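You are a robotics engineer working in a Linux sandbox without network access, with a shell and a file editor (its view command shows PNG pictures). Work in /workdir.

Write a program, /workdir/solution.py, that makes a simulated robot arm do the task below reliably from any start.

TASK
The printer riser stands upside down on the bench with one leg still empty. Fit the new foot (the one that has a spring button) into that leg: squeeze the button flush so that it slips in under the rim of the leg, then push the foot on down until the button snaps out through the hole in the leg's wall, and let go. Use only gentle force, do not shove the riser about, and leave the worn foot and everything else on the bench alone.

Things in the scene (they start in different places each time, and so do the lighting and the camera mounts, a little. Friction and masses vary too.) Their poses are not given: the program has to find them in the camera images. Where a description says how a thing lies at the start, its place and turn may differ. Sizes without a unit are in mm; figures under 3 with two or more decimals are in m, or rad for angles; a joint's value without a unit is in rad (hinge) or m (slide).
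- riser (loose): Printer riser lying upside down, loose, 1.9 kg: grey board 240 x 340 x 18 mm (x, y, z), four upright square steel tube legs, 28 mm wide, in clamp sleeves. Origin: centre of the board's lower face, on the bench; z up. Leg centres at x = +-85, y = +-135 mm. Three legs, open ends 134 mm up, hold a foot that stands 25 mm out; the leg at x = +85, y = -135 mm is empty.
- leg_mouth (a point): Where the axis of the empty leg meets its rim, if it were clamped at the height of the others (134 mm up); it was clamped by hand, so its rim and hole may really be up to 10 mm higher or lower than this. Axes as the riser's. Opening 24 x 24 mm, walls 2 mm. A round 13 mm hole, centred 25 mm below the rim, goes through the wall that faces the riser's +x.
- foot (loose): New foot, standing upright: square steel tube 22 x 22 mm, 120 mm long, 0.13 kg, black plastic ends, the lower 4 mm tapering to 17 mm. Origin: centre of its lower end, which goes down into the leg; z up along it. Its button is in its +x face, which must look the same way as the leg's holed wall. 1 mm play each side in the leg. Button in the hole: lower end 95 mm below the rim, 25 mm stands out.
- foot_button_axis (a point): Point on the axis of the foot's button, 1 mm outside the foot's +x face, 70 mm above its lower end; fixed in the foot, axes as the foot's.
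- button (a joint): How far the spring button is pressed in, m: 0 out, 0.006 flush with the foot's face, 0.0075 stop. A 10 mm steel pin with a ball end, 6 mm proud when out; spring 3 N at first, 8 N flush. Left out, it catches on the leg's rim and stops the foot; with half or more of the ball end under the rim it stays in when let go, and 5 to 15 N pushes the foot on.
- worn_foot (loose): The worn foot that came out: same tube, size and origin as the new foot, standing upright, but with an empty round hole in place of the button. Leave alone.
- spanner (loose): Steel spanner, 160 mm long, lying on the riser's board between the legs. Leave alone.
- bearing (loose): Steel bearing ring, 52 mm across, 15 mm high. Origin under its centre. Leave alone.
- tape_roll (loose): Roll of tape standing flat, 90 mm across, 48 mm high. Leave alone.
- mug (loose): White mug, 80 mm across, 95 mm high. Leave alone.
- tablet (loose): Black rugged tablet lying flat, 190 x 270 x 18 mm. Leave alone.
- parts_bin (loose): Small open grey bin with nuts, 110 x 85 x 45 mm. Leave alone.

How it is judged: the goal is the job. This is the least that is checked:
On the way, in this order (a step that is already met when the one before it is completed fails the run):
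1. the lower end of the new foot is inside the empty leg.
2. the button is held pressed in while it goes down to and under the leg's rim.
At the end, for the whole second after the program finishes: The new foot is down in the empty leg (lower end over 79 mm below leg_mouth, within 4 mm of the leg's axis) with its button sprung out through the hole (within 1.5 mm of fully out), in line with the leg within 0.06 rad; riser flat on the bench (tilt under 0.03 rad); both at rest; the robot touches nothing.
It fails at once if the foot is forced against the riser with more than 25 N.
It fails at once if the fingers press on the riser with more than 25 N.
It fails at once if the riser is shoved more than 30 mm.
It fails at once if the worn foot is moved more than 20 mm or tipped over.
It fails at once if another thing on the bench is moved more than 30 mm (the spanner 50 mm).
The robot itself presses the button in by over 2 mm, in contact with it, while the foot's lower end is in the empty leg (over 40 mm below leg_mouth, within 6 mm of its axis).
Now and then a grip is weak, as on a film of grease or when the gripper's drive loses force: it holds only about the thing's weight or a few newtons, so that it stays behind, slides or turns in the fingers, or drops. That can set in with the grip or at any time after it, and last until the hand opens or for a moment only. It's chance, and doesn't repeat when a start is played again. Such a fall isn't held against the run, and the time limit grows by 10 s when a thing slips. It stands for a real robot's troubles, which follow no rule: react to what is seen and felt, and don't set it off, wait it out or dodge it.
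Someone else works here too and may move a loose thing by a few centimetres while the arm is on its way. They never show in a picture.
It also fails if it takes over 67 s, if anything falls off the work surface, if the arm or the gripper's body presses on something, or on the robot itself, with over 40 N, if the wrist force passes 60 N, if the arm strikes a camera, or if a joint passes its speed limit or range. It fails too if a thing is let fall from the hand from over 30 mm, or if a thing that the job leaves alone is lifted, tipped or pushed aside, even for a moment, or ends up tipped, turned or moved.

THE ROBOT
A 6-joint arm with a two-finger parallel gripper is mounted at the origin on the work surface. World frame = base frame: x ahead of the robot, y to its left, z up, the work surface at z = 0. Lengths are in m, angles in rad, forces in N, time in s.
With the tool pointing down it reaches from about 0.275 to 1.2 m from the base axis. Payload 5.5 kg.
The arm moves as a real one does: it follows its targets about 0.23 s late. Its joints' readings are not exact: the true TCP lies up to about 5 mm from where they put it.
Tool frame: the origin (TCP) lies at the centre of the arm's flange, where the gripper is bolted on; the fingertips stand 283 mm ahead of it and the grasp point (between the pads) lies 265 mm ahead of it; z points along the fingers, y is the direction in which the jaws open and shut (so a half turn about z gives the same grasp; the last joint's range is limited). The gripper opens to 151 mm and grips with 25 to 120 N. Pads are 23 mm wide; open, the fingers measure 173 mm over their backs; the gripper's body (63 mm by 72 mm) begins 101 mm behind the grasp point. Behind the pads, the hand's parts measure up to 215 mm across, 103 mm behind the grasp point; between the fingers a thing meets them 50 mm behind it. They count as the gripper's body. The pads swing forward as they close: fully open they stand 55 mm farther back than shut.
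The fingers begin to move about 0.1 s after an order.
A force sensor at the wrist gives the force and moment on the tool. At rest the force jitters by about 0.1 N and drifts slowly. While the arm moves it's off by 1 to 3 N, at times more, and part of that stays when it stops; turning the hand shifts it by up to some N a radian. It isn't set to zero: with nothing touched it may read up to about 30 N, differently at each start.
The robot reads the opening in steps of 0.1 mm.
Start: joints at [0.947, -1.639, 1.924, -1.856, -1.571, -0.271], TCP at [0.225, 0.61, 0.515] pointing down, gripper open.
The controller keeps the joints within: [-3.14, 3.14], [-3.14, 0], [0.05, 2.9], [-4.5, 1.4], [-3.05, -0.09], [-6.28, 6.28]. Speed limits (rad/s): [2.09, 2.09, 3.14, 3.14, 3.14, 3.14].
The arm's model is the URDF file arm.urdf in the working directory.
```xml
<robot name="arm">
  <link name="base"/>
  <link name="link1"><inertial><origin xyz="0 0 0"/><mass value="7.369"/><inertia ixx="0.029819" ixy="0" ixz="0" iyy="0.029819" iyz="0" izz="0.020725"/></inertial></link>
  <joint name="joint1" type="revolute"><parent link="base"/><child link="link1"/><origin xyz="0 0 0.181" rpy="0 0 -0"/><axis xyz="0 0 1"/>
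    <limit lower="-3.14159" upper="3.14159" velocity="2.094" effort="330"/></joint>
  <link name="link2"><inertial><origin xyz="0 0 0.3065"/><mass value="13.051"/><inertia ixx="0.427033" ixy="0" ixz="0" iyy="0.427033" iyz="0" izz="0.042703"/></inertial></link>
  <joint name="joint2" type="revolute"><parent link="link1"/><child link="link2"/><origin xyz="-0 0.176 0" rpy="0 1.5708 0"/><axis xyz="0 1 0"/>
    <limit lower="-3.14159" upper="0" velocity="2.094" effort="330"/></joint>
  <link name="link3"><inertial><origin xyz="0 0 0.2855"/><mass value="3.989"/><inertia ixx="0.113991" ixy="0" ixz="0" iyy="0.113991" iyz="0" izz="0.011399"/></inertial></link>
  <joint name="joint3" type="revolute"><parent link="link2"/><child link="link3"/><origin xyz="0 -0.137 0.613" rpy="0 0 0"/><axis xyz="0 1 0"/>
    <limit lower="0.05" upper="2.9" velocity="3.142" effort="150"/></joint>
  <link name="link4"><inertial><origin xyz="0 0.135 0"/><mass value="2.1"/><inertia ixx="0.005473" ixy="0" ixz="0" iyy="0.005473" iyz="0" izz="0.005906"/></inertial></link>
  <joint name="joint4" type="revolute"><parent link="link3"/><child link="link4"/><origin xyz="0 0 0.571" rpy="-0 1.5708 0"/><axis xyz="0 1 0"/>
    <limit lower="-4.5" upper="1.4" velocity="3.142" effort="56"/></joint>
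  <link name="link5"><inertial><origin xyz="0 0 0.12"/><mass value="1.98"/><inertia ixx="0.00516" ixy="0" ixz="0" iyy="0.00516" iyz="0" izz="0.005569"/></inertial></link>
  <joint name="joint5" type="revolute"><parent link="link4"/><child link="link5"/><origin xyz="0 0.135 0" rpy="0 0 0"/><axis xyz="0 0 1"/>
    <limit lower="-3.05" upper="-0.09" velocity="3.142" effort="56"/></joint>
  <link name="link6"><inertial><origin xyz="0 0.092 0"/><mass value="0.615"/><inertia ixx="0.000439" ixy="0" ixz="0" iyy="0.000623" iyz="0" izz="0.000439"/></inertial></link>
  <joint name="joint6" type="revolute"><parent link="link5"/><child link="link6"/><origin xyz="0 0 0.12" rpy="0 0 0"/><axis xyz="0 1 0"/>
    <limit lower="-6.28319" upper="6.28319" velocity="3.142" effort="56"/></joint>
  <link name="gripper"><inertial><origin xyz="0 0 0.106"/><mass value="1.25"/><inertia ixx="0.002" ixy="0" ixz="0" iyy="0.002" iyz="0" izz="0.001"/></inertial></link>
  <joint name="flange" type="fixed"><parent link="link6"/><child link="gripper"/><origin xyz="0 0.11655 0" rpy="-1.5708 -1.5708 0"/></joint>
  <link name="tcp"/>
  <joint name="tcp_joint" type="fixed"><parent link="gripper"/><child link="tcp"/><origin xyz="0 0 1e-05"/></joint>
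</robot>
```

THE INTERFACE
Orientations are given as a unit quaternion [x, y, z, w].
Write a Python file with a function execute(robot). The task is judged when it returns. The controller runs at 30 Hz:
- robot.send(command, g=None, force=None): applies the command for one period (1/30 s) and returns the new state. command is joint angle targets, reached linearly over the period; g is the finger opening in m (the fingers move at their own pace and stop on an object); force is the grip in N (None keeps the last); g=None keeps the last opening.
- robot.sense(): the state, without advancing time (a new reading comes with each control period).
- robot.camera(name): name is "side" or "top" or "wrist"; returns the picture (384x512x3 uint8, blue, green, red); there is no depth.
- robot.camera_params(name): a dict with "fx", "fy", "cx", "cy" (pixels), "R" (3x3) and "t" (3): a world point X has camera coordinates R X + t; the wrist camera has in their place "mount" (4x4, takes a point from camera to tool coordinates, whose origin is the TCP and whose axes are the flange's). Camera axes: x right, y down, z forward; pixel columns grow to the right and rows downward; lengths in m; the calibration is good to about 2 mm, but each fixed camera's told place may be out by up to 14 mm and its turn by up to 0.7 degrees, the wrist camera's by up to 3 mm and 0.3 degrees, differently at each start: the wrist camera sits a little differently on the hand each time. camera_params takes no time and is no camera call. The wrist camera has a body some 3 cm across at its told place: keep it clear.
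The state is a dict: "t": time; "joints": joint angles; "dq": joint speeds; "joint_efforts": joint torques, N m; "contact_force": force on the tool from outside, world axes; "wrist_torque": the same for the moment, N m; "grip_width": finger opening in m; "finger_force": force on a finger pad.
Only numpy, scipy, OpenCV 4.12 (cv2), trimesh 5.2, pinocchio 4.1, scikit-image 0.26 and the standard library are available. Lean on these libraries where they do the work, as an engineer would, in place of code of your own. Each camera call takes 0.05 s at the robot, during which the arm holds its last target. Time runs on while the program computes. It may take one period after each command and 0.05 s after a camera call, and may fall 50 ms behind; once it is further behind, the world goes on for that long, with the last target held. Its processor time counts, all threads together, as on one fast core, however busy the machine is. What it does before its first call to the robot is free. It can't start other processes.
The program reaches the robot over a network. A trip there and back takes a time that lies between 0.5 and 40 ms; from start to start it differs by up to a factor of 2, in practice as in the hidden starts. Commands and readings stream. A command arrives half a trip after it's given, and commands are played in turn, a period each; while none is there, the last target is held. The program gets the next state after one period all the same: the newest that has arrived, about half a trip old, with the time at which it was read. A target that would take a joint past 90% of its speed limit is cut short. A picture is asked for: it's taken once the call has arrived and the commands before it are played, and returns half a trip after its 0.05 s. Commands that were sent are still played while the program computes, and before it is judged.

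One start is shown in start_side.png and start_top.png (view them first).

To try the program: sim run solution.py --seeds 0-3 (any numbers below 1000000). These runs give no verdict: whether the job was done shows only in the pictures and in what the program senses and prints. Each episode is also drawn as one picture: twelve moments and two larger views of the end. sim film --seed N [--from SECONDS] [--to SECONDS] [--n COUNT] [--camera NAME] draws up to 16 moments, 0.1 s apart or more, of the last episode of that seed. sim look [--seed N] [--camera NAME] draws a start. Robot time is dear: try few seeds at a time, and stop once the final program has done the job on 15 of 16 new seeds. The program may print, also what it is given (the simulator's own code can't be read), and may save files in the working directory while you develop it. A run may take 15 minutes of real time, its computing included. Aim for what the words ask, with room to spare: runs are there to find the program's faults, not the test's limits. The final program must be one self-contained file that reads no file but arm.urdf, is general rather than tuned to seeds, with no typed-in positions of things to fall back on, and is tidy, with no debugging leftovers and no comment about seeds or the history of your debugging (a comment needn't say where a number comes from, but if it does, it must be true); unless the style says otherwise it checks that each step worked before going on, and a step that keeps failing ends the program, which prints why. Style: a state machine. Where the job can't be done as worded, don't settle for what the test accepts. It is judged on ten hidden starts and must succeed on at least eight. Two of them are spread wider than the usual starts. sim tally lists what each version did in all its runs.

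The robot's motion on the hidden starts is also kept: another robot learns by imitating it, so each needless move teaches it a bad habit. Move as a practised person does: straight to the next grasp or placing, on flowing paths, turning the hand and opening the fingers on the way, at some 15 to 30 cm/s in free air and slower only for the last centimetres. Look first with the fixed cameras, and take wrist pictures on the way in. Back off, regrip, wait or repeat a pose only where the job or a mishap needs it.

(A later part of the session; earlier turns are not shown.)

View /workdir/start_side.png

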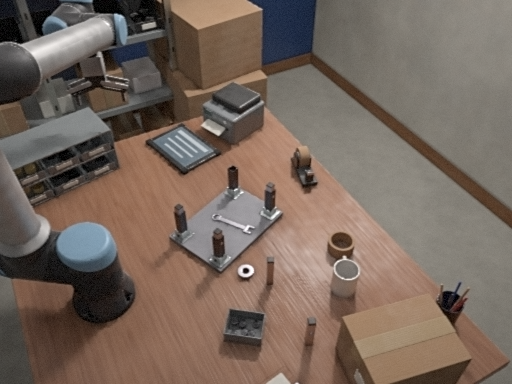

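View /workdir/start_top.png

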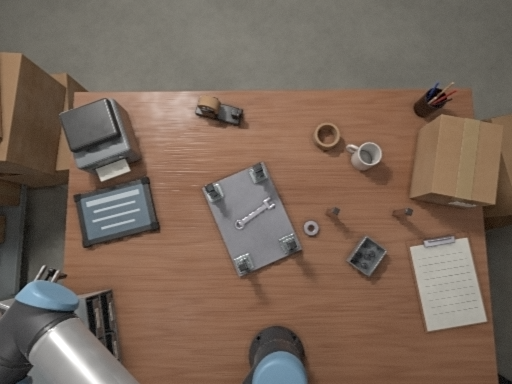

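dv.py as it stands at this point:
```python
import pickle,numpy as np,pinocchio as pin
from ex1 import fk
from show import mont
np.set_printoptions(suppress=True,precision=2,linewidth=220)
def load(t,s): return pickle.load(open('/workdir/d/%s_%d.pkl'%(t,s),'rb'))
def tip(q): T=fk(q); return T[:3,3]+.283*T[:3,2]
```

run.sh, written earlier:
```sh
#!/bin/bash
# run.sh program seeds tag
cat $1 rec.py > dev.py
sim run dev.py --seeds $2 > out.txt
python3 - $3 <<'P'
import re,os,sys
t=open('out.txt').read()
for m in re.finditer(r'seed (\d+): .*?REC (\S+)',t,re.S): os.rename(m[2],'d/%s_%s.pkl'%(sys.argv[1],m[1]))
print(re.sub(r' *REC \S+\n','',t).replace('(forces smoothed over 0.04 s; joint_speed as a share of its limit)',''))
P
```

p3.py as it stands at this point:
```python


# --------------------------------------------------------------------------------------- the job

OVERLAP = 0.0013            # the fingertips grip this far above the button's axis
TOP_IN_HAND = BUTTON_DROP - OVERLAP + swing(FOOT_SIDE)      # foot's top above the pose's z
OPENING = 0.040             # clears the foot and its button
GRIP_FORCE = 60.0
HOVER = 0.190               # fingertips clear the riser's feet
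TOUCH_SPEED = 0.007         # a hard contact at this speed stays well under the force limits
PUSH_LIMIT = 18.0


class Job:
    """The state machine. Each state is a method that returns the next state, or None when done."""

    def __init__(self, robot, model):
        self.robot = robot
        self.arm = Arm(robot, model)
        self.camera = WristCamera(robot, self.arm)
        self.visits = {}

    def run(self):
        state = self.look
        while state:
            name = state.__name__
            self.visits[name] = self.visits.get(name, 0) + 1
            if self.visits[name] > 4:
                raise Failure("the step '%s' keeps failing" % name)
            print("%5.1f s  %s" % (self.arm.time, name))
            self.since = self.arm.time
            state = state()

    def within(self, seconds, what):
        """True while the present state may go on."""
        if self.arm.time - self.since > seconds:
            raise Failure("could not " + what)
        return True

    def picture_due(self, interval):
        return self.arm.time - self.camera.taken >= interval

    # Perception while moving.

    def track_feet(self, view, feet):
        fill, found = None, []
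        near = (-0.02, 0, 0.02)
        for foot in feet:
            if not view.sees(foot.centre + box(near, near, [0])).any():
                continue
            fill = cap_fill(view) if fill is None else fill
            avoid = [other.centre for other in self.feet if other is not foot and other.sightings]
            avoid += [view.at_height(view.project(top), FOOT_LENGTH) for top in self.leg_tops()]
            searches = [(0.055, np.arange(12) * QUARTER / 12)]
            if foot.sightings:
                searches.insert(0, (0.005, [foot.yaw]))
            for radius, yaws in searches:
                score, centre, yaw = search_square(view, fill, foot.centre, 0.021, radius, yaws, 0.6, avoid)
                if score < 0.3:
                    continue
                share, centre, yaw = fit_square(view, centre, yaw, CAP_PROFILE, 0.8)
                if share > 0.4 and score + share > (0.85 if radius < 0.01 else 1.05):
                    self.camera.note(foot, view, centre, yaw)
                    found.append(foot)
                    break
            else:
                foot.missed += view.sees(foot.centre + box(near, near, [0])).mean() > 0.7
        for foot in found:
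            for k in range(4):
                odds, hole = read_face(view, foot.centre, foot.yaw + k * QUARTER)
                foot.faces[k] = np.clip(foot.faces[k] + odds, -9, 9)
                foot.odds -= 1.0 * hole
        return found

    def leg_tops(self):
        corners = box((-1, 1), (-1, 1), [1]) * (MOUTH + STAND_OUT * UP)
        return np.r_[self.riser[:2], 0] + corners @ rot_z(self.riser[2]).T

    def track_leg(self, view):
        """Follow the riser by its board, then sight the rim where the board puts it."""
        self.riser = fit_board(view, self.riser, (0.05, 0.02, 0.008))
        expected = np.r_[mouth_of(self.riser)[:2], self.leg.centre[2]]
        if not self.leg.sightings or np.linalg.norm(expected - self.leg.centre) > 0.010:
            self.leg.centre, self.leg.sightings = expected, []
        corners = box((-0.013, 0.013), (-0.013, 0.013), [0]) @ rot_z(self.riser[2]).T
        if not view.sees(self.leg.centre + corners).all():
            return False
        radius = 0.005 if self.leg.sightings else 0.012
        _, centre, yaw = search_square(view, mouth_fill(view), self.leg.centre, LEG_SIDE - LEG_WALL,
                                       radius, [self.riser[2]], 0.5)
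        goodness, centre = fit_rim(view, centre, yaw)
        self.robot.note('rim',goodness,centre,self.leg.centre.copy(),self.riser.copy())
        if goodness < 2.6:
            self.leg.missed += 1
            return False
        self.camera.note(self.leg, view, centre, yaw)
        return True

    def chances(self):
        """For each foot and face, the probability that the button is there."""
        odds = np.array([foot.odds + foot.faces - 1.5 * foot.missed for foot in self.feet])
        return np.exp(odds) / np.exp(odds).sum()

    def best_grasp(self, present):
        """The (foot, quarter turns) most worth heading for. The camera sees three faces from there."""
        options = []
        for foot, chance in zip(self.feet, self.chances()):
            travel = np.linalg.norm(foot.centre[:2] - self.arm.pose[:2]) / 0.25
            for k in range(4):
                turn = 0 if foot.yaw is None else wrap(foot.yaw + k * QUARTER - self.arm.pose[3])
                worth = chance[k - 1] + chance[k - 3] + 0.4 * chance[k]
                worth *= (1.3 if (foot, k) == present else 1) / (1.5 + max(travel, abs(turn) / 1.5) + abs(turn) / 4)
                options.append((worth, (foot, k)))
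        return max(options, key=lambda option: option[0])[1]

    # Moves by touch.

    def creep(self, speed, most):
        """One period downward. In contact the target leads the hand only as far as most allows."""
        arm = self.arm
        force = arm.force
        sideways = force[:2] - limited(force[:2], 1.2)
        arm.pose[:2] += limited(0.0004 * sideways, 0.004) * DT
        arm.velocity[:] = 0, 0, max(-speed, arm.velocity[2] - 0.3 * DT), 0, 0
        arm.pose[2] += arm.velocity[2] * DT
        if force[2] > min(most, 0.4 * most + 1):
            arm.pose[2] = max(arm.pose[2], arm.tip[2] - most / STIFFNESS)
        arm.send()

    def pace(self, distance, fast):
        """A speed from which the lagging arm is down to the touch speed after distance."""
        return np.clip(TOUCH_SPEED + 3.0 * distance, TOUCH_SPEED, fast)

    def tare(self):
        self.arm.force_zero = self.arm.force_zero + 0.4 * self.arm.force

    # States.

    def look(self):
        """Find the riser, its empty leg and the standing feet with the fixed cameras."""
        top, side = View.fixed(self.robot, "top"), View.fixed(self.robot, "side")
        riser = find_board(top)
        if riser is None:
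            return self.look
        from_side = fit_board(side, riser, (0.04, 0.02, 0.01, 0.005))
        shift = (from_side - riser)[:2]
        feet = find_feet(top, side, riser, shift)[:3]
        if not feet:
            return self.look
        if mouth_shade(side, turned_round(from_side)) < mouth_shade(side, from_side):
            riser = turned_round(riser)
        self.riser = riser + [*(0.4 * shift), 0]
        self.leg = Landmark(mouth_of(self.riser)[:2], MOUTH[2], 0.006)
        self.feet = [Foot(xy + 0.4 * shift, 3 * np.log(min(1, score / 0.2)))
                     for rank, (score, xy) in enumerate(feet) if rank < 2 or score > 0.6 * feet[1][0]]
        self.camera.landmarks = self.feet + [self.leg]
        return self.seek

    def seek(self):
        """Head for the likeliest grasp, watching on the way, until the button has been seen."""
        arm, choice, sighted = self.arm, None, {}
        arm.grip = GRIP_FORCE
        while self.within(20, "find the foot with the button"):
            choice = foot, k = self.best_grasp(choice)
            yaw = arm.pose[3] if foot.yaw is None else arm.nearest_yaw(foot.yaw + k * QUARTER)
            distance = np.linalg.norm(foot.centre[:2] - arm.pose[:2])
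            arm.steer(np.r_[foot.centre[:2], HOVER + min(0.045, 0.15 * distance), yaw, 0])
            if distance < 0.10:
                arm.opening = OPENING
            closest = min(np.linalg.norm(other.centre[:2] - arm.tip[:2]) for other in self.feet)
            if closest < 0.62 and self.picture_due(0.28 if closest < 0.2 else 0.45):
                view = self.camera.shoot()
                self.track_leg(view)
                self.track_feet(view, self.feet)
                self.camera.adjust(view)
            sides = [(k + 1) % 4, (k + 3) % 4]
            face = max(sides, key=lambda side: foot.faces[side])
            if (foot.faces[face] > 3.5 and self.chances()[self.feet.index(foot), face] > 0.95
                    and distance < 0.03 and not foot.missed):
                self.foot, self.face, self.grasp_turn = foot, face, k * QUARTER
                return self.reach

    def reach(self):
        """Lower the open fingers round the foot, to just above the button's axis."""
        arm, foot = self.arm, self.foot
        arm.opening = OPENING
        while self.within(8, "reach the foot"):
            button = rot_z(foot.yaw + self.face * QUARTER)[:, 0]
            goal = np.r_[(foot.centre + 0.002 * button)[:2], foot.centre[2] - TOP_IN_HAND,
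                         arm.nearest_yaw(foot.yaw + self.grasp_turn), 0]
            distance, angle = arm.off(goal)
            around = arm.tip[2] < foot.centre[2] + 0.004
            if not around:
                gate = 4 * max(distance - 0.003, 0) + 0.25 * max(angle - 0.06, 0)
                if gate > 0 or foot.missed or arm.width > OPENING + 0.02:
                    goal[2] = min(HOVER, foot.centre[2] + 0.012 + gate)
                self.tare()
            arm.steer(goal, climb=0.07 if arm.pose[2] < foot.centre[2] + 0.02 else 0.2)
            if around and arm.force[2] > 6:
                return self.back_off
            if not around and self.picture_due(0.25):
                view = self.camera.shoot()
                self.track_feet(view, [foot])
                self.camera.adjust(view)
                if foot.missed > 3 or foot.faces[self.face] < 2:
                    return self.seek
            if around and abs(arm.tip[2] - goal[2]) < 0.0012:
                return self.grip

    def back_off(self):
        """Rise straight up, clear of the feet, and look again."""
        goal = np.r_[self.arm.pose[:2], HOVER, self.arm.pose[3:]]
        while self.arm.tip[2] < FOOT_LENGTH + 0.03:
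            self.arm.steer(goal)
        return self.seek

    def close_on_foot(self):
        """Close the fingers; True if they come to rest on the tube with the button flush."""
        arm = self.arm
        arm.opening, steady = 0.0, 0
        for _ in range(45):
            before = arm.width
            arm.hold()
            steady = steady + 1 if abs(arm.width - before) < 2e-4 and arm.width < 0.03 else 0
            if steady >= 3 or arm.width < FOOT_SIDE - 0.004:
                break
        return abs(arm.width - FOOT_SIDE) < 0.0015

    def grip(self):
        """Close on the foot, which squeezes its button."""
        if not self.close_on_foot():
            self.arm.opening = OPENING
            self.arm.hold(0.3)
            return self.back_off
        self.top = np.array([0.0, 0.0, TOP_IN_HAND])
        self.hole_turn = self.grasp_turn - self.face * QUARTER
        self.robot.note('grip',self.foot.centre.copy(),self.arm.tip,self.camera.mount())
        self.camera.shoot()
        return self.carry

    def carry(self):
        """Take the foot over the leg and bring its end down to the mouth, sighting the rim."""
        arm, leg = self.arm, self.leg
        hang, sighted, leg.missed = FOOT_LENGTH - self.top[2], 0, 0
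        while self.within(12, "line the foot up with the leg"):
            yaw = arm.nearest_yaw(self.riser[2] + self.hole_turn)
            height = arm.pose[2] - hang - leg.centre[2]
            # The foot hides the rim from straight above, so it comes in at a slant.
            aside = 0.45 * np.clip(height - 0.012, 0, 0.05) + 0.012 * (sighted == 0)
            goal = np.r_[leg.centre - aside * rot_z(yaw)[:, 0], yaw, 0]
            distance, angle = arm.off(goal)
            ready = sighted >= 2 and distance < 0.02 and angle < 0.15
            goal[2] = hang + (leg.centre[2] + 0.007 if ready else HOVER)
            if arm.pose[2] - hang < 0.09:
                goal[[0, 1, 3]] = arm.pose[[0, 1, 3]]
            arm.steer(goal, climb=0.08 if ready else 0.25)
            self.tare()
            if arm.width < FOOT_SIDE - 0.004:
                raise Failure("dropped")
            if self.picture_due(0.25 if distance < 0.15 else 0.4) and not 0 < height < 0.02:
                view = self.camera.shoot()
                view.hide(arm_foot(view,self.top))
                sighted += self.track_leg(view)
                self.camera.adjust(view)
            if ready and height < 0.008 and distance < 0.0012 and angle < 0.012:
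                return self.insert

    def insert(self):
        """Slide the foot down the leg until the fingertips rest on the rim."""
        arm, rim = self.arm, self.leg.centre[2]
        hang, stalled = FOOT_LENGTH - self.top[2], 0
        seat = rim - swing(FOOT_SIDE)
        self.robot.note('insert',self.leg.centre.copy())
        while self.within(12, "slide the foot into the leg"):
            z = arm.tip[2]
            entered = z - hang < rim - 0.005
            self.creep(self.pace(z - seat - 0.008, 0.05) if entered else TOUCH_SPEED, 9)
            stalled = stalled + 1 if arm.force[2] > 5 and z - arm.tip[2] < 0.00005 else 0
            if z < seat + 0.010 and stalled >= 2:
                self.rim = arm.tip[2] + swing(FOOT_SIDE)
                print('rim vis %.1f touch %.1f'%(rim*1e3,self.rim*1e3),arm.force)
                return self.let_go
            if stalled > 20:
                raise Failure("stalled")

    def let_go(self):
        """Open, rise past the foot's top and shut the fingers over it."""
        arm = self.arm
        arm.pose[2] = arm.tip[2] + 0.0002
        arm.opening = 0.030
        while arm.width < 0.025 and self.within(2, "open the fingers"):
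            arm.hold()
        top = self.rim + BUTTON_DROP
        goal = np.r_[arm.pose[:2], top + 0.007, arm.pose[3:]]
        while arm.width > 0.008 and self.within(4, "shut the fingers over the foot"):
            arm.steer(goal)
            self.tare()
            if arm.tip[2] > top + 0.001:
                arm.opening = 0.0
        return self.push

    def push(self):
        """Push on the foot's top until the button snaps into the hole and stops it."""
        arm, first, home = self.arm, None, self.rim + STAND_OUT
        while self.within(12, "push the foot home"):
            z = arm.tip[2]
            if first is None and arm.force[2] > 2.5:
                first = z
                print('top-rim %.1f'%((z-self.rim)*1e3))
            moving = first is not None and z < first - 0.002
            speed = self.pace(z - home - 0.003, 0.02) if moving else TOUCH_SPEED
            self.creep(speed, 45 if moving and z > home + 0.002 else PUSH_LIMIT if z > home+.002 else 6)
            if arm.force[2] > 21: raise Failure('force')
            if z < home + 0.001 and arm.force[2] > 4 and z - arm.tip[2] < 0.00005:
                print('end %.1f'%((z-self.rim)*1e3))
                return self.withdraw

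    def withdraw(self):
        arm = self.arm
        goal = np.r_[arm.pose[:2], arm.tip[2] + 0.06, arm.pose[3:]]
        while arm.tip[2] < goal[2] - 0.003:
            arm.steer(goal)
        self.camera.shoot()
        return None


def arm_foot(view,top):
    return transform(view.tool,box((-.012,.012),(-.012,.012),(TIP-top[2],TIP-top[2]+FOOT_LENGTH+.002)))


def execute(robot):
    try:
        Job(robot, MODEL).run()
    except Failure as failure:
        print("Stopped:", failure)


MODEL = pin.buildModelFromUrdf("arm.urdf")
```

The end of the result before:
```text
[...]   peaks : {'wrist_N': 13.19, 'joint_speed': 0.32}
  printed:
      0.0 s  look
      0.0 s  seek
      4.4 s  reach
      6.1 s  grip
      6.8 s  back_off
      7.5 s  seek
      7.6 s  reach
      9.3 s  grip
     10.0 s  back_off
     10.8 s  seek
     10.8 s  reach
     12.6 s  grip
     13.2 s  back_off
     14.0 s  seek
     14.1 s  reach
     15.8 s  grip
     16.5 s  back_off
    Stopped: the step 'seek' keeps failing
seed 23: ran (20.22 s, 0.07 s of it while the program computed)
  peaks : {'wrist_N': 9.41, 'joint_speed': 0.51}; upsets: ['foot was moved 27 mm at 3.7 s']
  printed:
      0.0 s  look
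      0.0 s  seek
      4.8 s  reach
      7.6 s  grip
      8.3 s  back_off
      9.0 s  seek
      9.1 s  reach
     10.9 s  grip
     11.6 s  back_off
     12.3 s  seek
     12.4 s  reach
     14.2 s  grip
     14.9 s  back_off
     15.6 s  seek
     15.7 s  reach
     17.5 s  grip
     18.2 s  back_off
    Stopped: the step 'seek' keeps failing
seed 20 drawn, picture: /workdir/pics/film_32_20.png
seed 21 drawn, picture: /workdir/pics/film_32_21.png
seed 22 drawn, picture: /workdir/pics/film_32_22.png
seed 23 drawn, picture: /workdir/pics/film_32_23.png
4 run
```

```bash
cd /workdir; python3 - <<'E'
from dv import *
for s in (21,22):
  o=load('a',s);k=[i for i,l in enumerate(o['log']) if l[1]==0][0];z0=o['log'][k-25][3]['contact_force']
  for q,g,f,st in o['log'][k-4:k+20]: print(round(st['t'],2),g,tip(q)*1e3,tip(st['joints'])*1e3,st['contact_force']-z0,round(st['grip_width']*1e3,1),round(st['finger_force'],1))
E
sim film --seed 21 --from 5.6 --to 6.7 --n 12 --camera wrist
```

```text
5.85 0.04 [ 495.15 -216.96   68.13] [ 495.07 -216.9    70.79] [-0.11 -0.85 -0.61] 40.0 0.0
5.88 0.04 [ 495.15 -216.96   68.13] [ 495.08 -216.91   70.13] [-0.14 -0.61 -0.6 ] 40.0 0.0
5.92 0.04 [ 495.15 -216.96   68.13] [ 495.09 -216.92   69.63] [-0.45 -0.57 -0.44] 40.0 0.0
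5.95 0.04 [ 495.15 -216.96   68.13] [ 495.11 -216.93   69.26] [-0.4  -0.6  -0.16] 40.0 0.0
5.98 0.0 [ 495.15 -216.96   68.13] [ 495.11 -216.94   68.97] [-0.43 -0.65 -0.34] 40.0 0.0
6.02 0.0 [ 495.15 -216.96   68.13] [ 495.12 -216.94   68.76] [-0.38 -0.69 -0.16] 40.0 0.0
6.05 0.0 [ 495.15 -216.96   68.13] [ 495.12 -216.94   68.59] [-0.52 -0.72 -0.27] 40.0 0.0
6.08 0.0 [ 495.15 -216.96   68.13] [ 495.13 -216.94   68.47] [-0.35 -0.56 -0.21] 38.6 0.0
6.12 0.0 [ 495.15 -216.96   68.13] [ 495.14 -216.96   68.39] [-0.39 -0.53 -0.39] 33.7 0.0
6.15 0.0 [ 495.15 -216.96   68.13] [ 495.14 -216.95   68.32] [-0.45 -0.6   0.06] 28.3 0.2
6.18 0.0 [ 495.15 -216.96   68.13] [ 495.22 -217.02   68.35] [ 1.72 -0.76  6.62] 23.2 5.8
6.22 0.0 [ 495.15 -216.96   68.13] [ 495.6  -217.35   68.73] [-0.01 -1.36  8.51] 20.3 59.0
6.25 0.0 [ 495.15 -216.96   68.13] [ 495.67 -217.41   68.8 ] [-0.19 -0.33  6.78] 20.3 59.3
6.28 0.0 [ 495.15 -216.96   68.13] [ 495.69 -217.42   68.8 ] [-0.26 -0.38  7.51] 20.3 59.3
6.32 0.0 [ 495.15 -216.96   68.13] [ 495.69 -217.42   68.79] [-0.48 -0.45  7.72] 20.3 59.4
6.35 0.04 [ 495.15 -216.96   68.13] [ 495.69 -217.42   68.79] [-0.43 -0.31  7.75] 20.3 59.5
6.38 0.04 [ 495.15 -216.96   68.13] [ 495.69 -217.42   68.79] [-0.53 -0.22  8.04] 20.3 59.5
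6.42 0.04 [ 495.15 -216.96   68.13] [ 495.69 -217.42   68.78] [-0.57 -0.16  7.95] 20.3 59.6
6.45 0.04 [ 495.15 -216.96   68.13] [ 495.66 -217.4    68.74] [ 0.12 -0.9  -0.93] 21.8 12.7
6.48 0.04 [ 495.15 -216.96   68.13] [ 495.33 -217.13   68.4 ] [-0.3  -1.08 -1.32] 26.6 2.3
6.52 0.04 [ 495.15 -216.96   68.13] [ 495.2  -217.01   68.23] [-0.46 -0.62 -0.22] 31.8 0.0
6.55 0.04 [ 495.15 -216.96   68.13] [ 495.16 -216.98   68.17] [-0.37 -0.75 -0.35] 37.2 0.0
6.58 0.04 [ 495.15 -216.96   68.13] [ 495.16 -216.96   68.15] [-0.29 -0.56 -0.41] 39.8 0.0
6.62 0.04 [ 495.15 -216.96   68.13] [ 495.15 -216.97   68.14] [-0.33 -0.66 -0.34] 40.0 0.0
6.02 0.04 [ 608.94 -190.97   68.39] [ 608.84 -190.92   71.04] [-0.28  0.01  0.19] 40.0 0.0
6.05 0.04 [ 608.94 -190.97   68.39] [ 608.85 -190.92   70.38] [-0.16 -0.09  0.41] 40.0 0.0
6.08 0.04 [ 608.94 -190.97   68.39] [ 608.87 -190.93   69.88] [-0.21 -0.15  0.41] 40.0 0.0
6.12 0.04 [ 608.94 -190.97   68.39] [ 608.87 -190.93   69.5 ] [-0.24 -0.16  0.6 ] 40.0 0.0
6.15 0.0 [ 608.94 -190.97   68.39] [ 608.89 -190.93   69.21] [-0.22 -0.15  0.52] 40.0 0.0
6.18 0.0 [ 608.94 -190.97   68.39] [ 608.9  -190.95   69.  ] [-0.06 -0.12  0.52] 40.0 0.0
6.22 0.0 [ 608.94 -190.97   68.39] [ 608.91 -190.95   68.85] [-0.15 -0.22  0.62] 40.0 0.0
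6.25 0.0 [ 608.94 -190.97   68.39] [ 608.91 -190.95   68.73] [-0.   -0.09  0.51] 38.6 0.0
6.28 0.0 [ 608.94 -190.97   68.39] [ 608.92 -190.96   68.64] [-0.02 -0.25  0.65] 33.7 0.0
6.32 0.0 [ 608.94 -190.97   68.39] [ 608.94 -190.96   68.59] [-0.12 -0.21  0.77] 28.3 0.0
6.35 0.0 [ 608.94 -190.97   68.39] [ 608.98 -191.01   68.6 ] [-2.14 -0.13  7.2 ] 23.2 6.0
6.38 0.0 [ 608.94 -190.97   68.39] [ 609.21 -191.27   68.97] [ 3.86 -1.96  5.  ] 20.1 60.1
6.42 0.0 [ 608.94 -190.97   68.39] [ 609.37 -191.34   69.03] [-0.78 -0.48  7.06] 20.1 60.8
6.45 0.0 [ 608.94 -190.97   68.39] [ 609.38 -191.35   69.02] [-1.26 -0.42  8.37] 20.1 61.0
6.48 0.0 [ 608.94 -190.97   68.39] [ 609.39 -191.36   69.02] [-1.39 -0.19  8.38] 20.1 61.0
6.52 0.04 [ 608.94 -190.97   68.39] [ 609.4  -191.36   69.02] [-1.49 -0.19  8.68] 20.1 61.0
6.55 0.04 [ 608.94 -190.97   68.39] [ 609.39 -191.36   69.01] [-1.52 -0.26  8.64] 20.1 61.0
6.58 0.04 [ 608.94 -190.97   68.39] [ 609.4  -191.37   69.02] [-1.47 -0.21  8.58] 20.1 61.0
6.62 0.04 [ 608.94 -190.97   68.39] [ 609.37 -191.33   68.98] [-0.58 -0.74  0.01] 21.7 16.1
6.65 0.04 [ 608.94 -190.97   68.39] [ 609.15 -191.12   68.68] [-0.02 -0.06 -0.19] 26.6 2.4
6.68 0.04 [ 608.94 -190.97   68.39] [ 608.99 -191.     68.5 ] [-0.27 -0.08  0.59] 31.8 0.0
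6.72 0.04 [ 608.94 -190.97   68.39] [ 608.95 -190.97   68.42] [-0.21 -0.07  0.61] 37.2 0.0
6.75 0.04 [ 608.94 -190.97   68.39] [ 608.94 -190.97   68.41] [-0.13 -0.19  0.6 ] 39.8 0.0
6.78 0.04 [ 608.94 -190.97   68.39] [ 608.94 -190.97   68.4 ] [-0.13 -0.22  0.53] 40.0 0.0
picture: /workdir/pics/part_0_21.png
```

```bash
cd /workdir; sed -i 's/return abs(arm.width - FOOT_SIDE) < 0.0015/return FOOT_SIDE - 0.004 < arm.width < FOOT_SIDE + 0.001/' p3.py; cat p1.py p2.py p3.py > v.py; ./run.sh v.py 21-23 b
cat > rp.py <<'E'
import sys
from dv import *
exec(open(sys.argv[1]).read())
class Rp:
    def __init__(s,o): s.o=o;s.i=0;s.k=0;s.st=o['pics'][0]['b']
    def sense(s): return s.st
    def note(s,*a): pass
    def camera_params(s,n): return s.o['params'][n]
    def camera(s,n): p=s.o['pics'][s.k];s.k+=1;s.st=p['b'];return p['im']
    def send(s,*a): s.st=s.o['log'][s.i][3];s.i+=1;return s.st
o=load(sys.argv[2],int(sys.argv[3]));r=Rp(o);J=Job(r,MODEL)
J.picture_due=lambda dt: r.k<len(o['pics']) and o['pics'][r.k]['n']<=r.i
adj=J.camera.adjust
def a2(v):
    adj(v);print(r.k-1,round(r.st['t'],1),J.arm.tip*1e3,round(np.degrees(J.arm.pose[3])),*[(f.centre[:2]*1e3,len(f.sightings),int(f.missed),round(np.degrees(f.yaw or 0)),f.faces.round(1),round(float(f.odds),1)) for f in J.feet],J.leg.centre*1e3)
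J.camera.adjust=a2
try: J.run()
except Exception as e: print(repr(e))
mont([p['im'][::1] for p in o['pics'][int(sys.argv[4]):int(sys.argv[5])]],4,'m.png')
E
python3 rp.py v.py a 20 9 29 | sed 's/array//g' | head -50
```

View /workdir/m.png

```text
seed 21: ran (23.47 s, 0.11 s of it while the program computed)
  peaks : {'wrist_N': 16.83, 'joint_speed': 0.34}
  printed:
      0.0 s  look
      0.0 s  seek
      4.0 s  reach
      5.9 s  grip
      6.4 s  carry
     10.9 s  insert
    rim vis 135.4 touch 136.9 [-5.4099373  -1.90437193 19.15425537]
     14.8 s  let_go
     15.9 s  push
    top-rim 22.4
    end 22.1
     21.3 s  withdraw
seed 22: ran (22.92 s, 0.15 s of it while the program computed)
  peaks : {'wrist_N': 28.82, 'joint_speed': 0.42}
  printed:
      0.0 s  look
      0.0 s  seek
      4.4 s  reach
      6.1 s  grip
      6.5 s  carry
     10.5 s  insert
    rim vis 130.7 touch 133.4 [-10.83572902  -2.41259397  27.32166921]
     14.2 s  let_go
     15.4 s  push
    top-rim 22.7
    end 22.2
     20.7 s  withdraw
seed 23: ran (24.09 s, 0.12 s of it while the program computed)
  peaks : {'wrist_N': 21.82, 'joint_speed': 0.58}; upsets: ['foot was moved 27 mm at 3.8 s']
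  printed:
      0.0 s  look
      0.0 s  seek
      4.8 s  reach
      7.6 s  grip
      8.1 s  carry
     11.5 s  insert
    rim vis 136.2 touch 137.3 [-6.12161748  5.6535963  22.92774027]
     15.3 s  let_go
     16.5 s  push
    top-rim 22.6
    end 22.2
     21.9 s  withdraw
seed 21 drawn, picture: /workdir/pics/film_35_21.png
seed 22 drawn, picture: /workdir/pics/film_35_22.png
seed 23 drawn, picture: /workdir/pics/film_35_23.png
3 run

  0.1 s  look
  0.1 s  seek
2 1.8 [312.68 299.4  235.5 ] 70 (([ 457.99, -452.63]), 0, 0, 0, ([0., 0., 0., 0.]), 0.0) (([ 463.99, -278.63]), 0, 0, 0, ([0., 0., 0., 0.]), 0.0) [489.26 257.4  134.  ]
3 2.3 [346.1  172.98 235.16] 70 (([ 457.99, -452.63]), 0, 0, 0, ([0., 0., 0., 0.]), 0.0) (([ 463.99, -278.63]), 0, 0, 0, ([0., 0., 0., 0.]), 0.0) [490.37 255.12 134.  ]
4 2.9 [379.43  47.21 235.05] 70 (([ 457.99, -452.63]), 0, 0, 0, ([0., 0., 0., 0.]), 0.0) (([ 463.99, -278.63]), 0, 0, 0, ([0., 0., 0., 0.]), 0.0) [492.2  255.63 134.  ]
5 3.4 [412.7  -78.99 223.22] 70 (([ 457.99, -452.63]), 0, 0, 0, ([0., 0., 0., 0.]), 0.0) (([ 463.99, -278.63]), 0, 0, 0, ([0., 0., 0., 0.]), 0.0) [494.06 256.49 134.  ]
6 3.8 [ 434.23 -162.06  210.63] 70 (([ 457.99, -452.63]), 0, 0, 0, ([0., 0., 0., 0.]), 0.0) (([ 461.75, -266.45]), 1, 0, 7, ([-2.5, -2.5, -2.1,  0. ]), 0.0) [495.28 256.79 134.  ]
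7 4.2 [ 448.07 -243.11  210.28] 70 (([ 457.99, -452.63]), 0, 0, 0, ([0., 0., 0., 0.]), 0.0) (([ 462.58, -266.02]), 2, 0, 8, ([-5. , -5. , -3.2,  0. ]), 0.0) [495.07 254.54 134.  ]
8 4.5 [ 452.81 -326.65  211.36] 70 (([ 432.77, -423.76]), 1, 0, 58, ([-2.5, -2.5,  0. ,  0. ]), 0.0) (([ 463.51, -265.65]), 3, 0, 7, ([-6.9, -7.5, -3.2,  0. ]), 0.0) [495.07 254.54 134.  ]
9 4.9 [ 446.72 -400.88  196.86] 59 (([ 434.96, -423.96]), 2, 0, 59, ([-5., -5.,  0.,  0.]), 0.0) (([ 463.61, -265.65]), 3, 0, 7, ([-6.9, -7.5, -3.2,  0. ]), 0.0) [495.07 254.54 134.  ]
10 5.3 [ 434.55 -423.69  190.61] 59 (([ 434.52, -424.07]), 3, 0, 59, ([-7.5, -7.3,  0. , -1.1]), 0.0) (([ 463.65, -265.38]), 3, 0, 7, ([-6.9, -7.5, -3.2,  0. ]), 0.0) [495.07 254.54 134.  ]
11 5.7 [ 437.66 -409.59  200.69] 42 (([ 434.36, -424.47]), 4, 0, 58, ([-9. , -9. ,  0. , -1.1]), 0.0) (([ 463.61, -265.4 ]), 3, 0, 7, ([-6.9, -7.5, -3.2,  0. ]), 0.0) [495.07 254.54 134.  ]
12 6.0 [ 450.33 -343.06  203.72] 15 (([ 434.3 , -424.55]), 4, 0, 58, ([-9. , -9. ,  0. , -1.1]), 0.0) (([ 463.63, -265.92]), 4, 0, 7, ([-9. , -7.5, -3.2, -2.5]), 0.0) [495.07 254.54 134.  ]
13 6.4 [ 459.87 -286.79  204.46] -14 (([ 434.53, -423.52]), 5, 0, 58, ([-9. , -9. ,  0. , -3.6]), 0.0) (([ 464.39, -264.61]), 5, 0, 8, ([-9. , -7.5, -3.2, -5. ]), -1.0) [500.95 255.27 134.  ]
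14 6.8 [ 456.83 -303.81  209.17] -31 (([ 433.8 , -422.67]), 6, 0, 57, ([-9. , -9. ,  0. , -6.1]), 0.0) (([ 464.7 , -264.63]), 6, 0, 8, ([-9. , -7.5, -3.2, -7.5]), -1.0) [502.52 252.06 134.  ]
15 7.2 [ 443.99 -373.36  199.47] -33 (([ 433.58, -423.27]), 7, 0, 58, ([-9. , -9. ,  0. , -8.6]), 0.0) (([ 464.97, -265.23]), 7, 0, 8, ([-9. , -7.5, -3.2, -9. ]), -1.0) [498.14 246.51 134.  ]
16 7.6 [ 435.   -416.64  191.45] -32 (([ 434.92, -423.46]), 8, 0, 59, ([-9., -9.,  0., -9.]), 0.0) (([ 465.75, -266.15]), 8, 0, 8, ([-9. , -7.5, -4.6, -9. ]), -1.0) [496.6  245.28 134.  ]
17 7.9 [ 434.74 -423.18  190.07] -31 (([ 434.8 , -423.47]), 9, 0, 58, ([-9., -9.,  0., -9.]), 0.0) (([ 465.84, -265.81]), 9, 0, 8, ([-9. , -7.5, -6.2, -9. ]), -1.0) [496.45 244.99 134.  ]
18 8.3 [ 434.81 -423.46  190.01] -32 (([ 434.68, -423.39]), 10, 0, 59, ([-9. , -9. ,  0.9, -9. ]), 0.0) (([ 465.96, -265.68]), 10, 0, 8, ([-9. , -7.5, -7.9, -9. ]), -1.0) [496.34 244.91 134.  ]
19 8.7 [ 434.7  -423.41  190.  ] -31 (([ 434.81, -423.13]), 11, 0, 58, ([-9. , -9. ,  0.9, -9. ]), 0.0) (([ 465.97, -265.69]), 11, 0, 8, ([-9. , -7.5, -9. , -9. ]), -1.0) [495.93 244.14 134.  ]
20 9.1 [ 434.79 -423.17  190.  ] -32 (([ 434.94, -423.17]), 12, 0, 60, ([-9. , -9. ,  2.4, -9. ]), 0.0) (([ 466.07, -265.72]), 12, 0, 8, ([-9. , -7.5, -9. , -9. ]), -1.0) [495.16 245.39 134.  ]
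21 9.5 [ 434.92 -423.16  190.  ] -30 (([ 434.97, -423.2 ]), 13, 0, 58, ([-9. , -9. ,  2.4, -9. ]), 0.0) (([ 465.95, -265.67]), 13, 0, 8, ([-9. , -7.5, -9. , -9. ]), -1.0) [494.85 245.23 134.  ]
22 9.9 [ 434.97 -423.2   190.  ] -32 (([ 435.1 , -423.02]), 14, 0, 58, ([-9. , -9. ,  2.4, -9. ]), 0.0) (([ 466.13, -265.77]), 14, 0, 8, ([-9. , -7.5, -9. , -9. ]), -1.0) [494.12 245.29 134.  ]
23 10.2 [ 435.08 -423.05  190.  ] -32 (([ 435.13, -422.79]), 15, 0, 58, ([-9. , -9. ,  2.4, -9. ]), 0.0) (([ 466.11, -265.8 ]), 15, 0, 9, ([-9. , -7.5, -9. , -9. ]), -1.0) [494.32 244.94 134.  ]
24 10.6 [ 435.12 -422.83  190.  ] -32 (([ 435.29, -422.87]), 16, 0, 57, ([-9. , -9. ,  2.4, -9. ]), 0.0) (([ 466.13, -265.8 ]), 16, 0, 8, ([-9. , -7.5, -9. , -9. ]), -1.0) [494.09 245.1  134.  ]
25 11.0 [ 435.26 -422.85  189.99] -33 (([ 435.26, -422.81]), 17, 0, 57, ([-9. , -9. ,  2.4, -9. ]), 0.0) (([ 466.17, -265.82]), 17, 0, 8, ([-9. , -7.5, -9. , -9. ]), -1.0) [494.49 244.39 134.  ]
26 11.4 [ 435.27 -422.82  190.  ] -33 (([ 435.32, -422.82]), 18, 0, 57, ([-9. , -9. ,  2.4, -9. ]), 0.0) (([ 466.14, -265.87]), 18, 0, 9, ([-9. , -7.5, -9. , -9. ]), -1.0) [494.2  243.93 134.  ]
27 11.8 [ 435.31 -422.81  190.  ] -33 (([ 435.69, -422.32]), 19, 0, 57, ([-9. , -9. ,  2.9, -9. ]), 0.0) (([ 466.11, -265.91]), 19, 0, 9, ([-9. , -7.5, -9. , -9. ]), -1.0) [494.2  243.93 134.  ]
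28 12.1 [ 435.63 -422.4   190.01] -33 (([ 435.75, -422.45]), 20, 0, 58, ([-9. , -9. ,  4.1, -9. ]), 0.0) (([ 466.06, -265.92]), 20, 0, 8, ([-9. , -7.5, -9. , -9. ]), -1.0) [494.31 244.2  134.  ]
 12.1 s  reach
29 12.5 [ 435.18 -424.04  179.9 ] -32 (([ 435.56, -422.57]), 21, 0, 60, ([-9. , -9. ,  5.9, -9. ]), 0.0) (([ 466.06, -265.93]), 20, 0, 8, ([-9. , -7.5, -9. , -9. ]), -1.0) [494.31 244.2  134.  ]
30 12.8 [ 434.72 -424.48  137.33] -30 (([ 435.46, -422.53]), 22, 0, 59, ([-9. , -9. ,  7.4, -9. ]), 0.0) (([ 466.09, -265.87]), 20, 0, 8, ([-9. , -7.5, -9. , -9. ]), -1.0) [494.31 244.2  134.  ]
 13.9 s  grip
 15.4 s  carry
32 15.7 [ 435.04 -424.    183.44] -103 (([ 435.47, -422.53]), 22, 0, 59, ([-9. , -9. ,  7.4, -9. ]), 0.0) (([ 466.09, -265.87]), 20, 0, 8, ([-9. , -7.5, -9. , -9. ]), -1.0) [497.39 245.16 134.  ]
33 16.1 [ 435.9  -422.3   146.22] -122 (([ 435.47, -422.53]), 22, 0, 59, ([-9. , -9. ,  7.4, -9. ]), 0.0) (([ 466.1 , -265.87]), 20, 0, 8, ([-9. , -7.5, -9. , -9. ]), -1.0) [497.39 245.16 134.  ]
34 18.7 [ 435.33 -423.17  168.77] -125 (([ 435.46, -422.53]), 22, 0, 59, ([-9. , -9. ,  7.4, -9. ]), 0.0) (([ 466.1 , -265.88]), 20, 0, 8, ([-9. , -7.5, -9. , -9. ]), -1.0) [497.39 245.16 134.  ]
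35 19.0 [ 436.51 -421.71  183.43] -125 (([ 435.46, -422.53]), 22, 0, 59, ([-9. , -9. ,  7.4, -9. ]), 0.0) (([ 466.11, -265.88]), 20, 0, 8, ([-9. , -7.5, -9. , -9. ]), -1.0) [498.76 245.73 134.  ]
36 19.4 [ 436.67 -421.18  146.2 ] -125 (([ 435.46, -422.53]), 22, 0, 59, ([-9. , -9. ,  7.4, -9. ]), 0.0) (([ 466.11, -265.88]), 20, 0, 8, ([-9. , -7.5, -9. , -9. ]), -1.0) [498.76 245.73 134.  ]
37 22.0 [ 436.94 -421.41  168.77] -125 (([ 435.46, -422.53]), 22, 0, 59, ([-9. , -9. ,  7.4, -9. ]), 0.0) (([ 466.12, -265.89]), 20, 0, 8, ([-9. , -7.5, -9. , -9. ]), -1.0) [499.36 244.39 134.  ]
38 22.3 [ 437.53 -419.77  183.43] -126 (([ 435.46, -422.53]), 22, 0, 59, ([-9. , -9. ,  7.4, -9. ]), 0.0) (([ 466.13, -265.89]), 20, 0, 8, ([-9. , -7.5, -9. , -9. ]), -1.0) [497.92 244.6  134.  ]
39 22.7 [ 437.86 -418.92  146.2 ] -125 (([ 435.46, -422.54]), 22, 0, 59, ([-9. , -9. ,  7.4, -9. ]), 0.0) (([ 466.13, -265.89]), 20, 0, 8, ([-9. , -7.5, -9. , -9. ]), -1.0) [497.92 243.13 134.  ]
IndexError('list index out of range')
```

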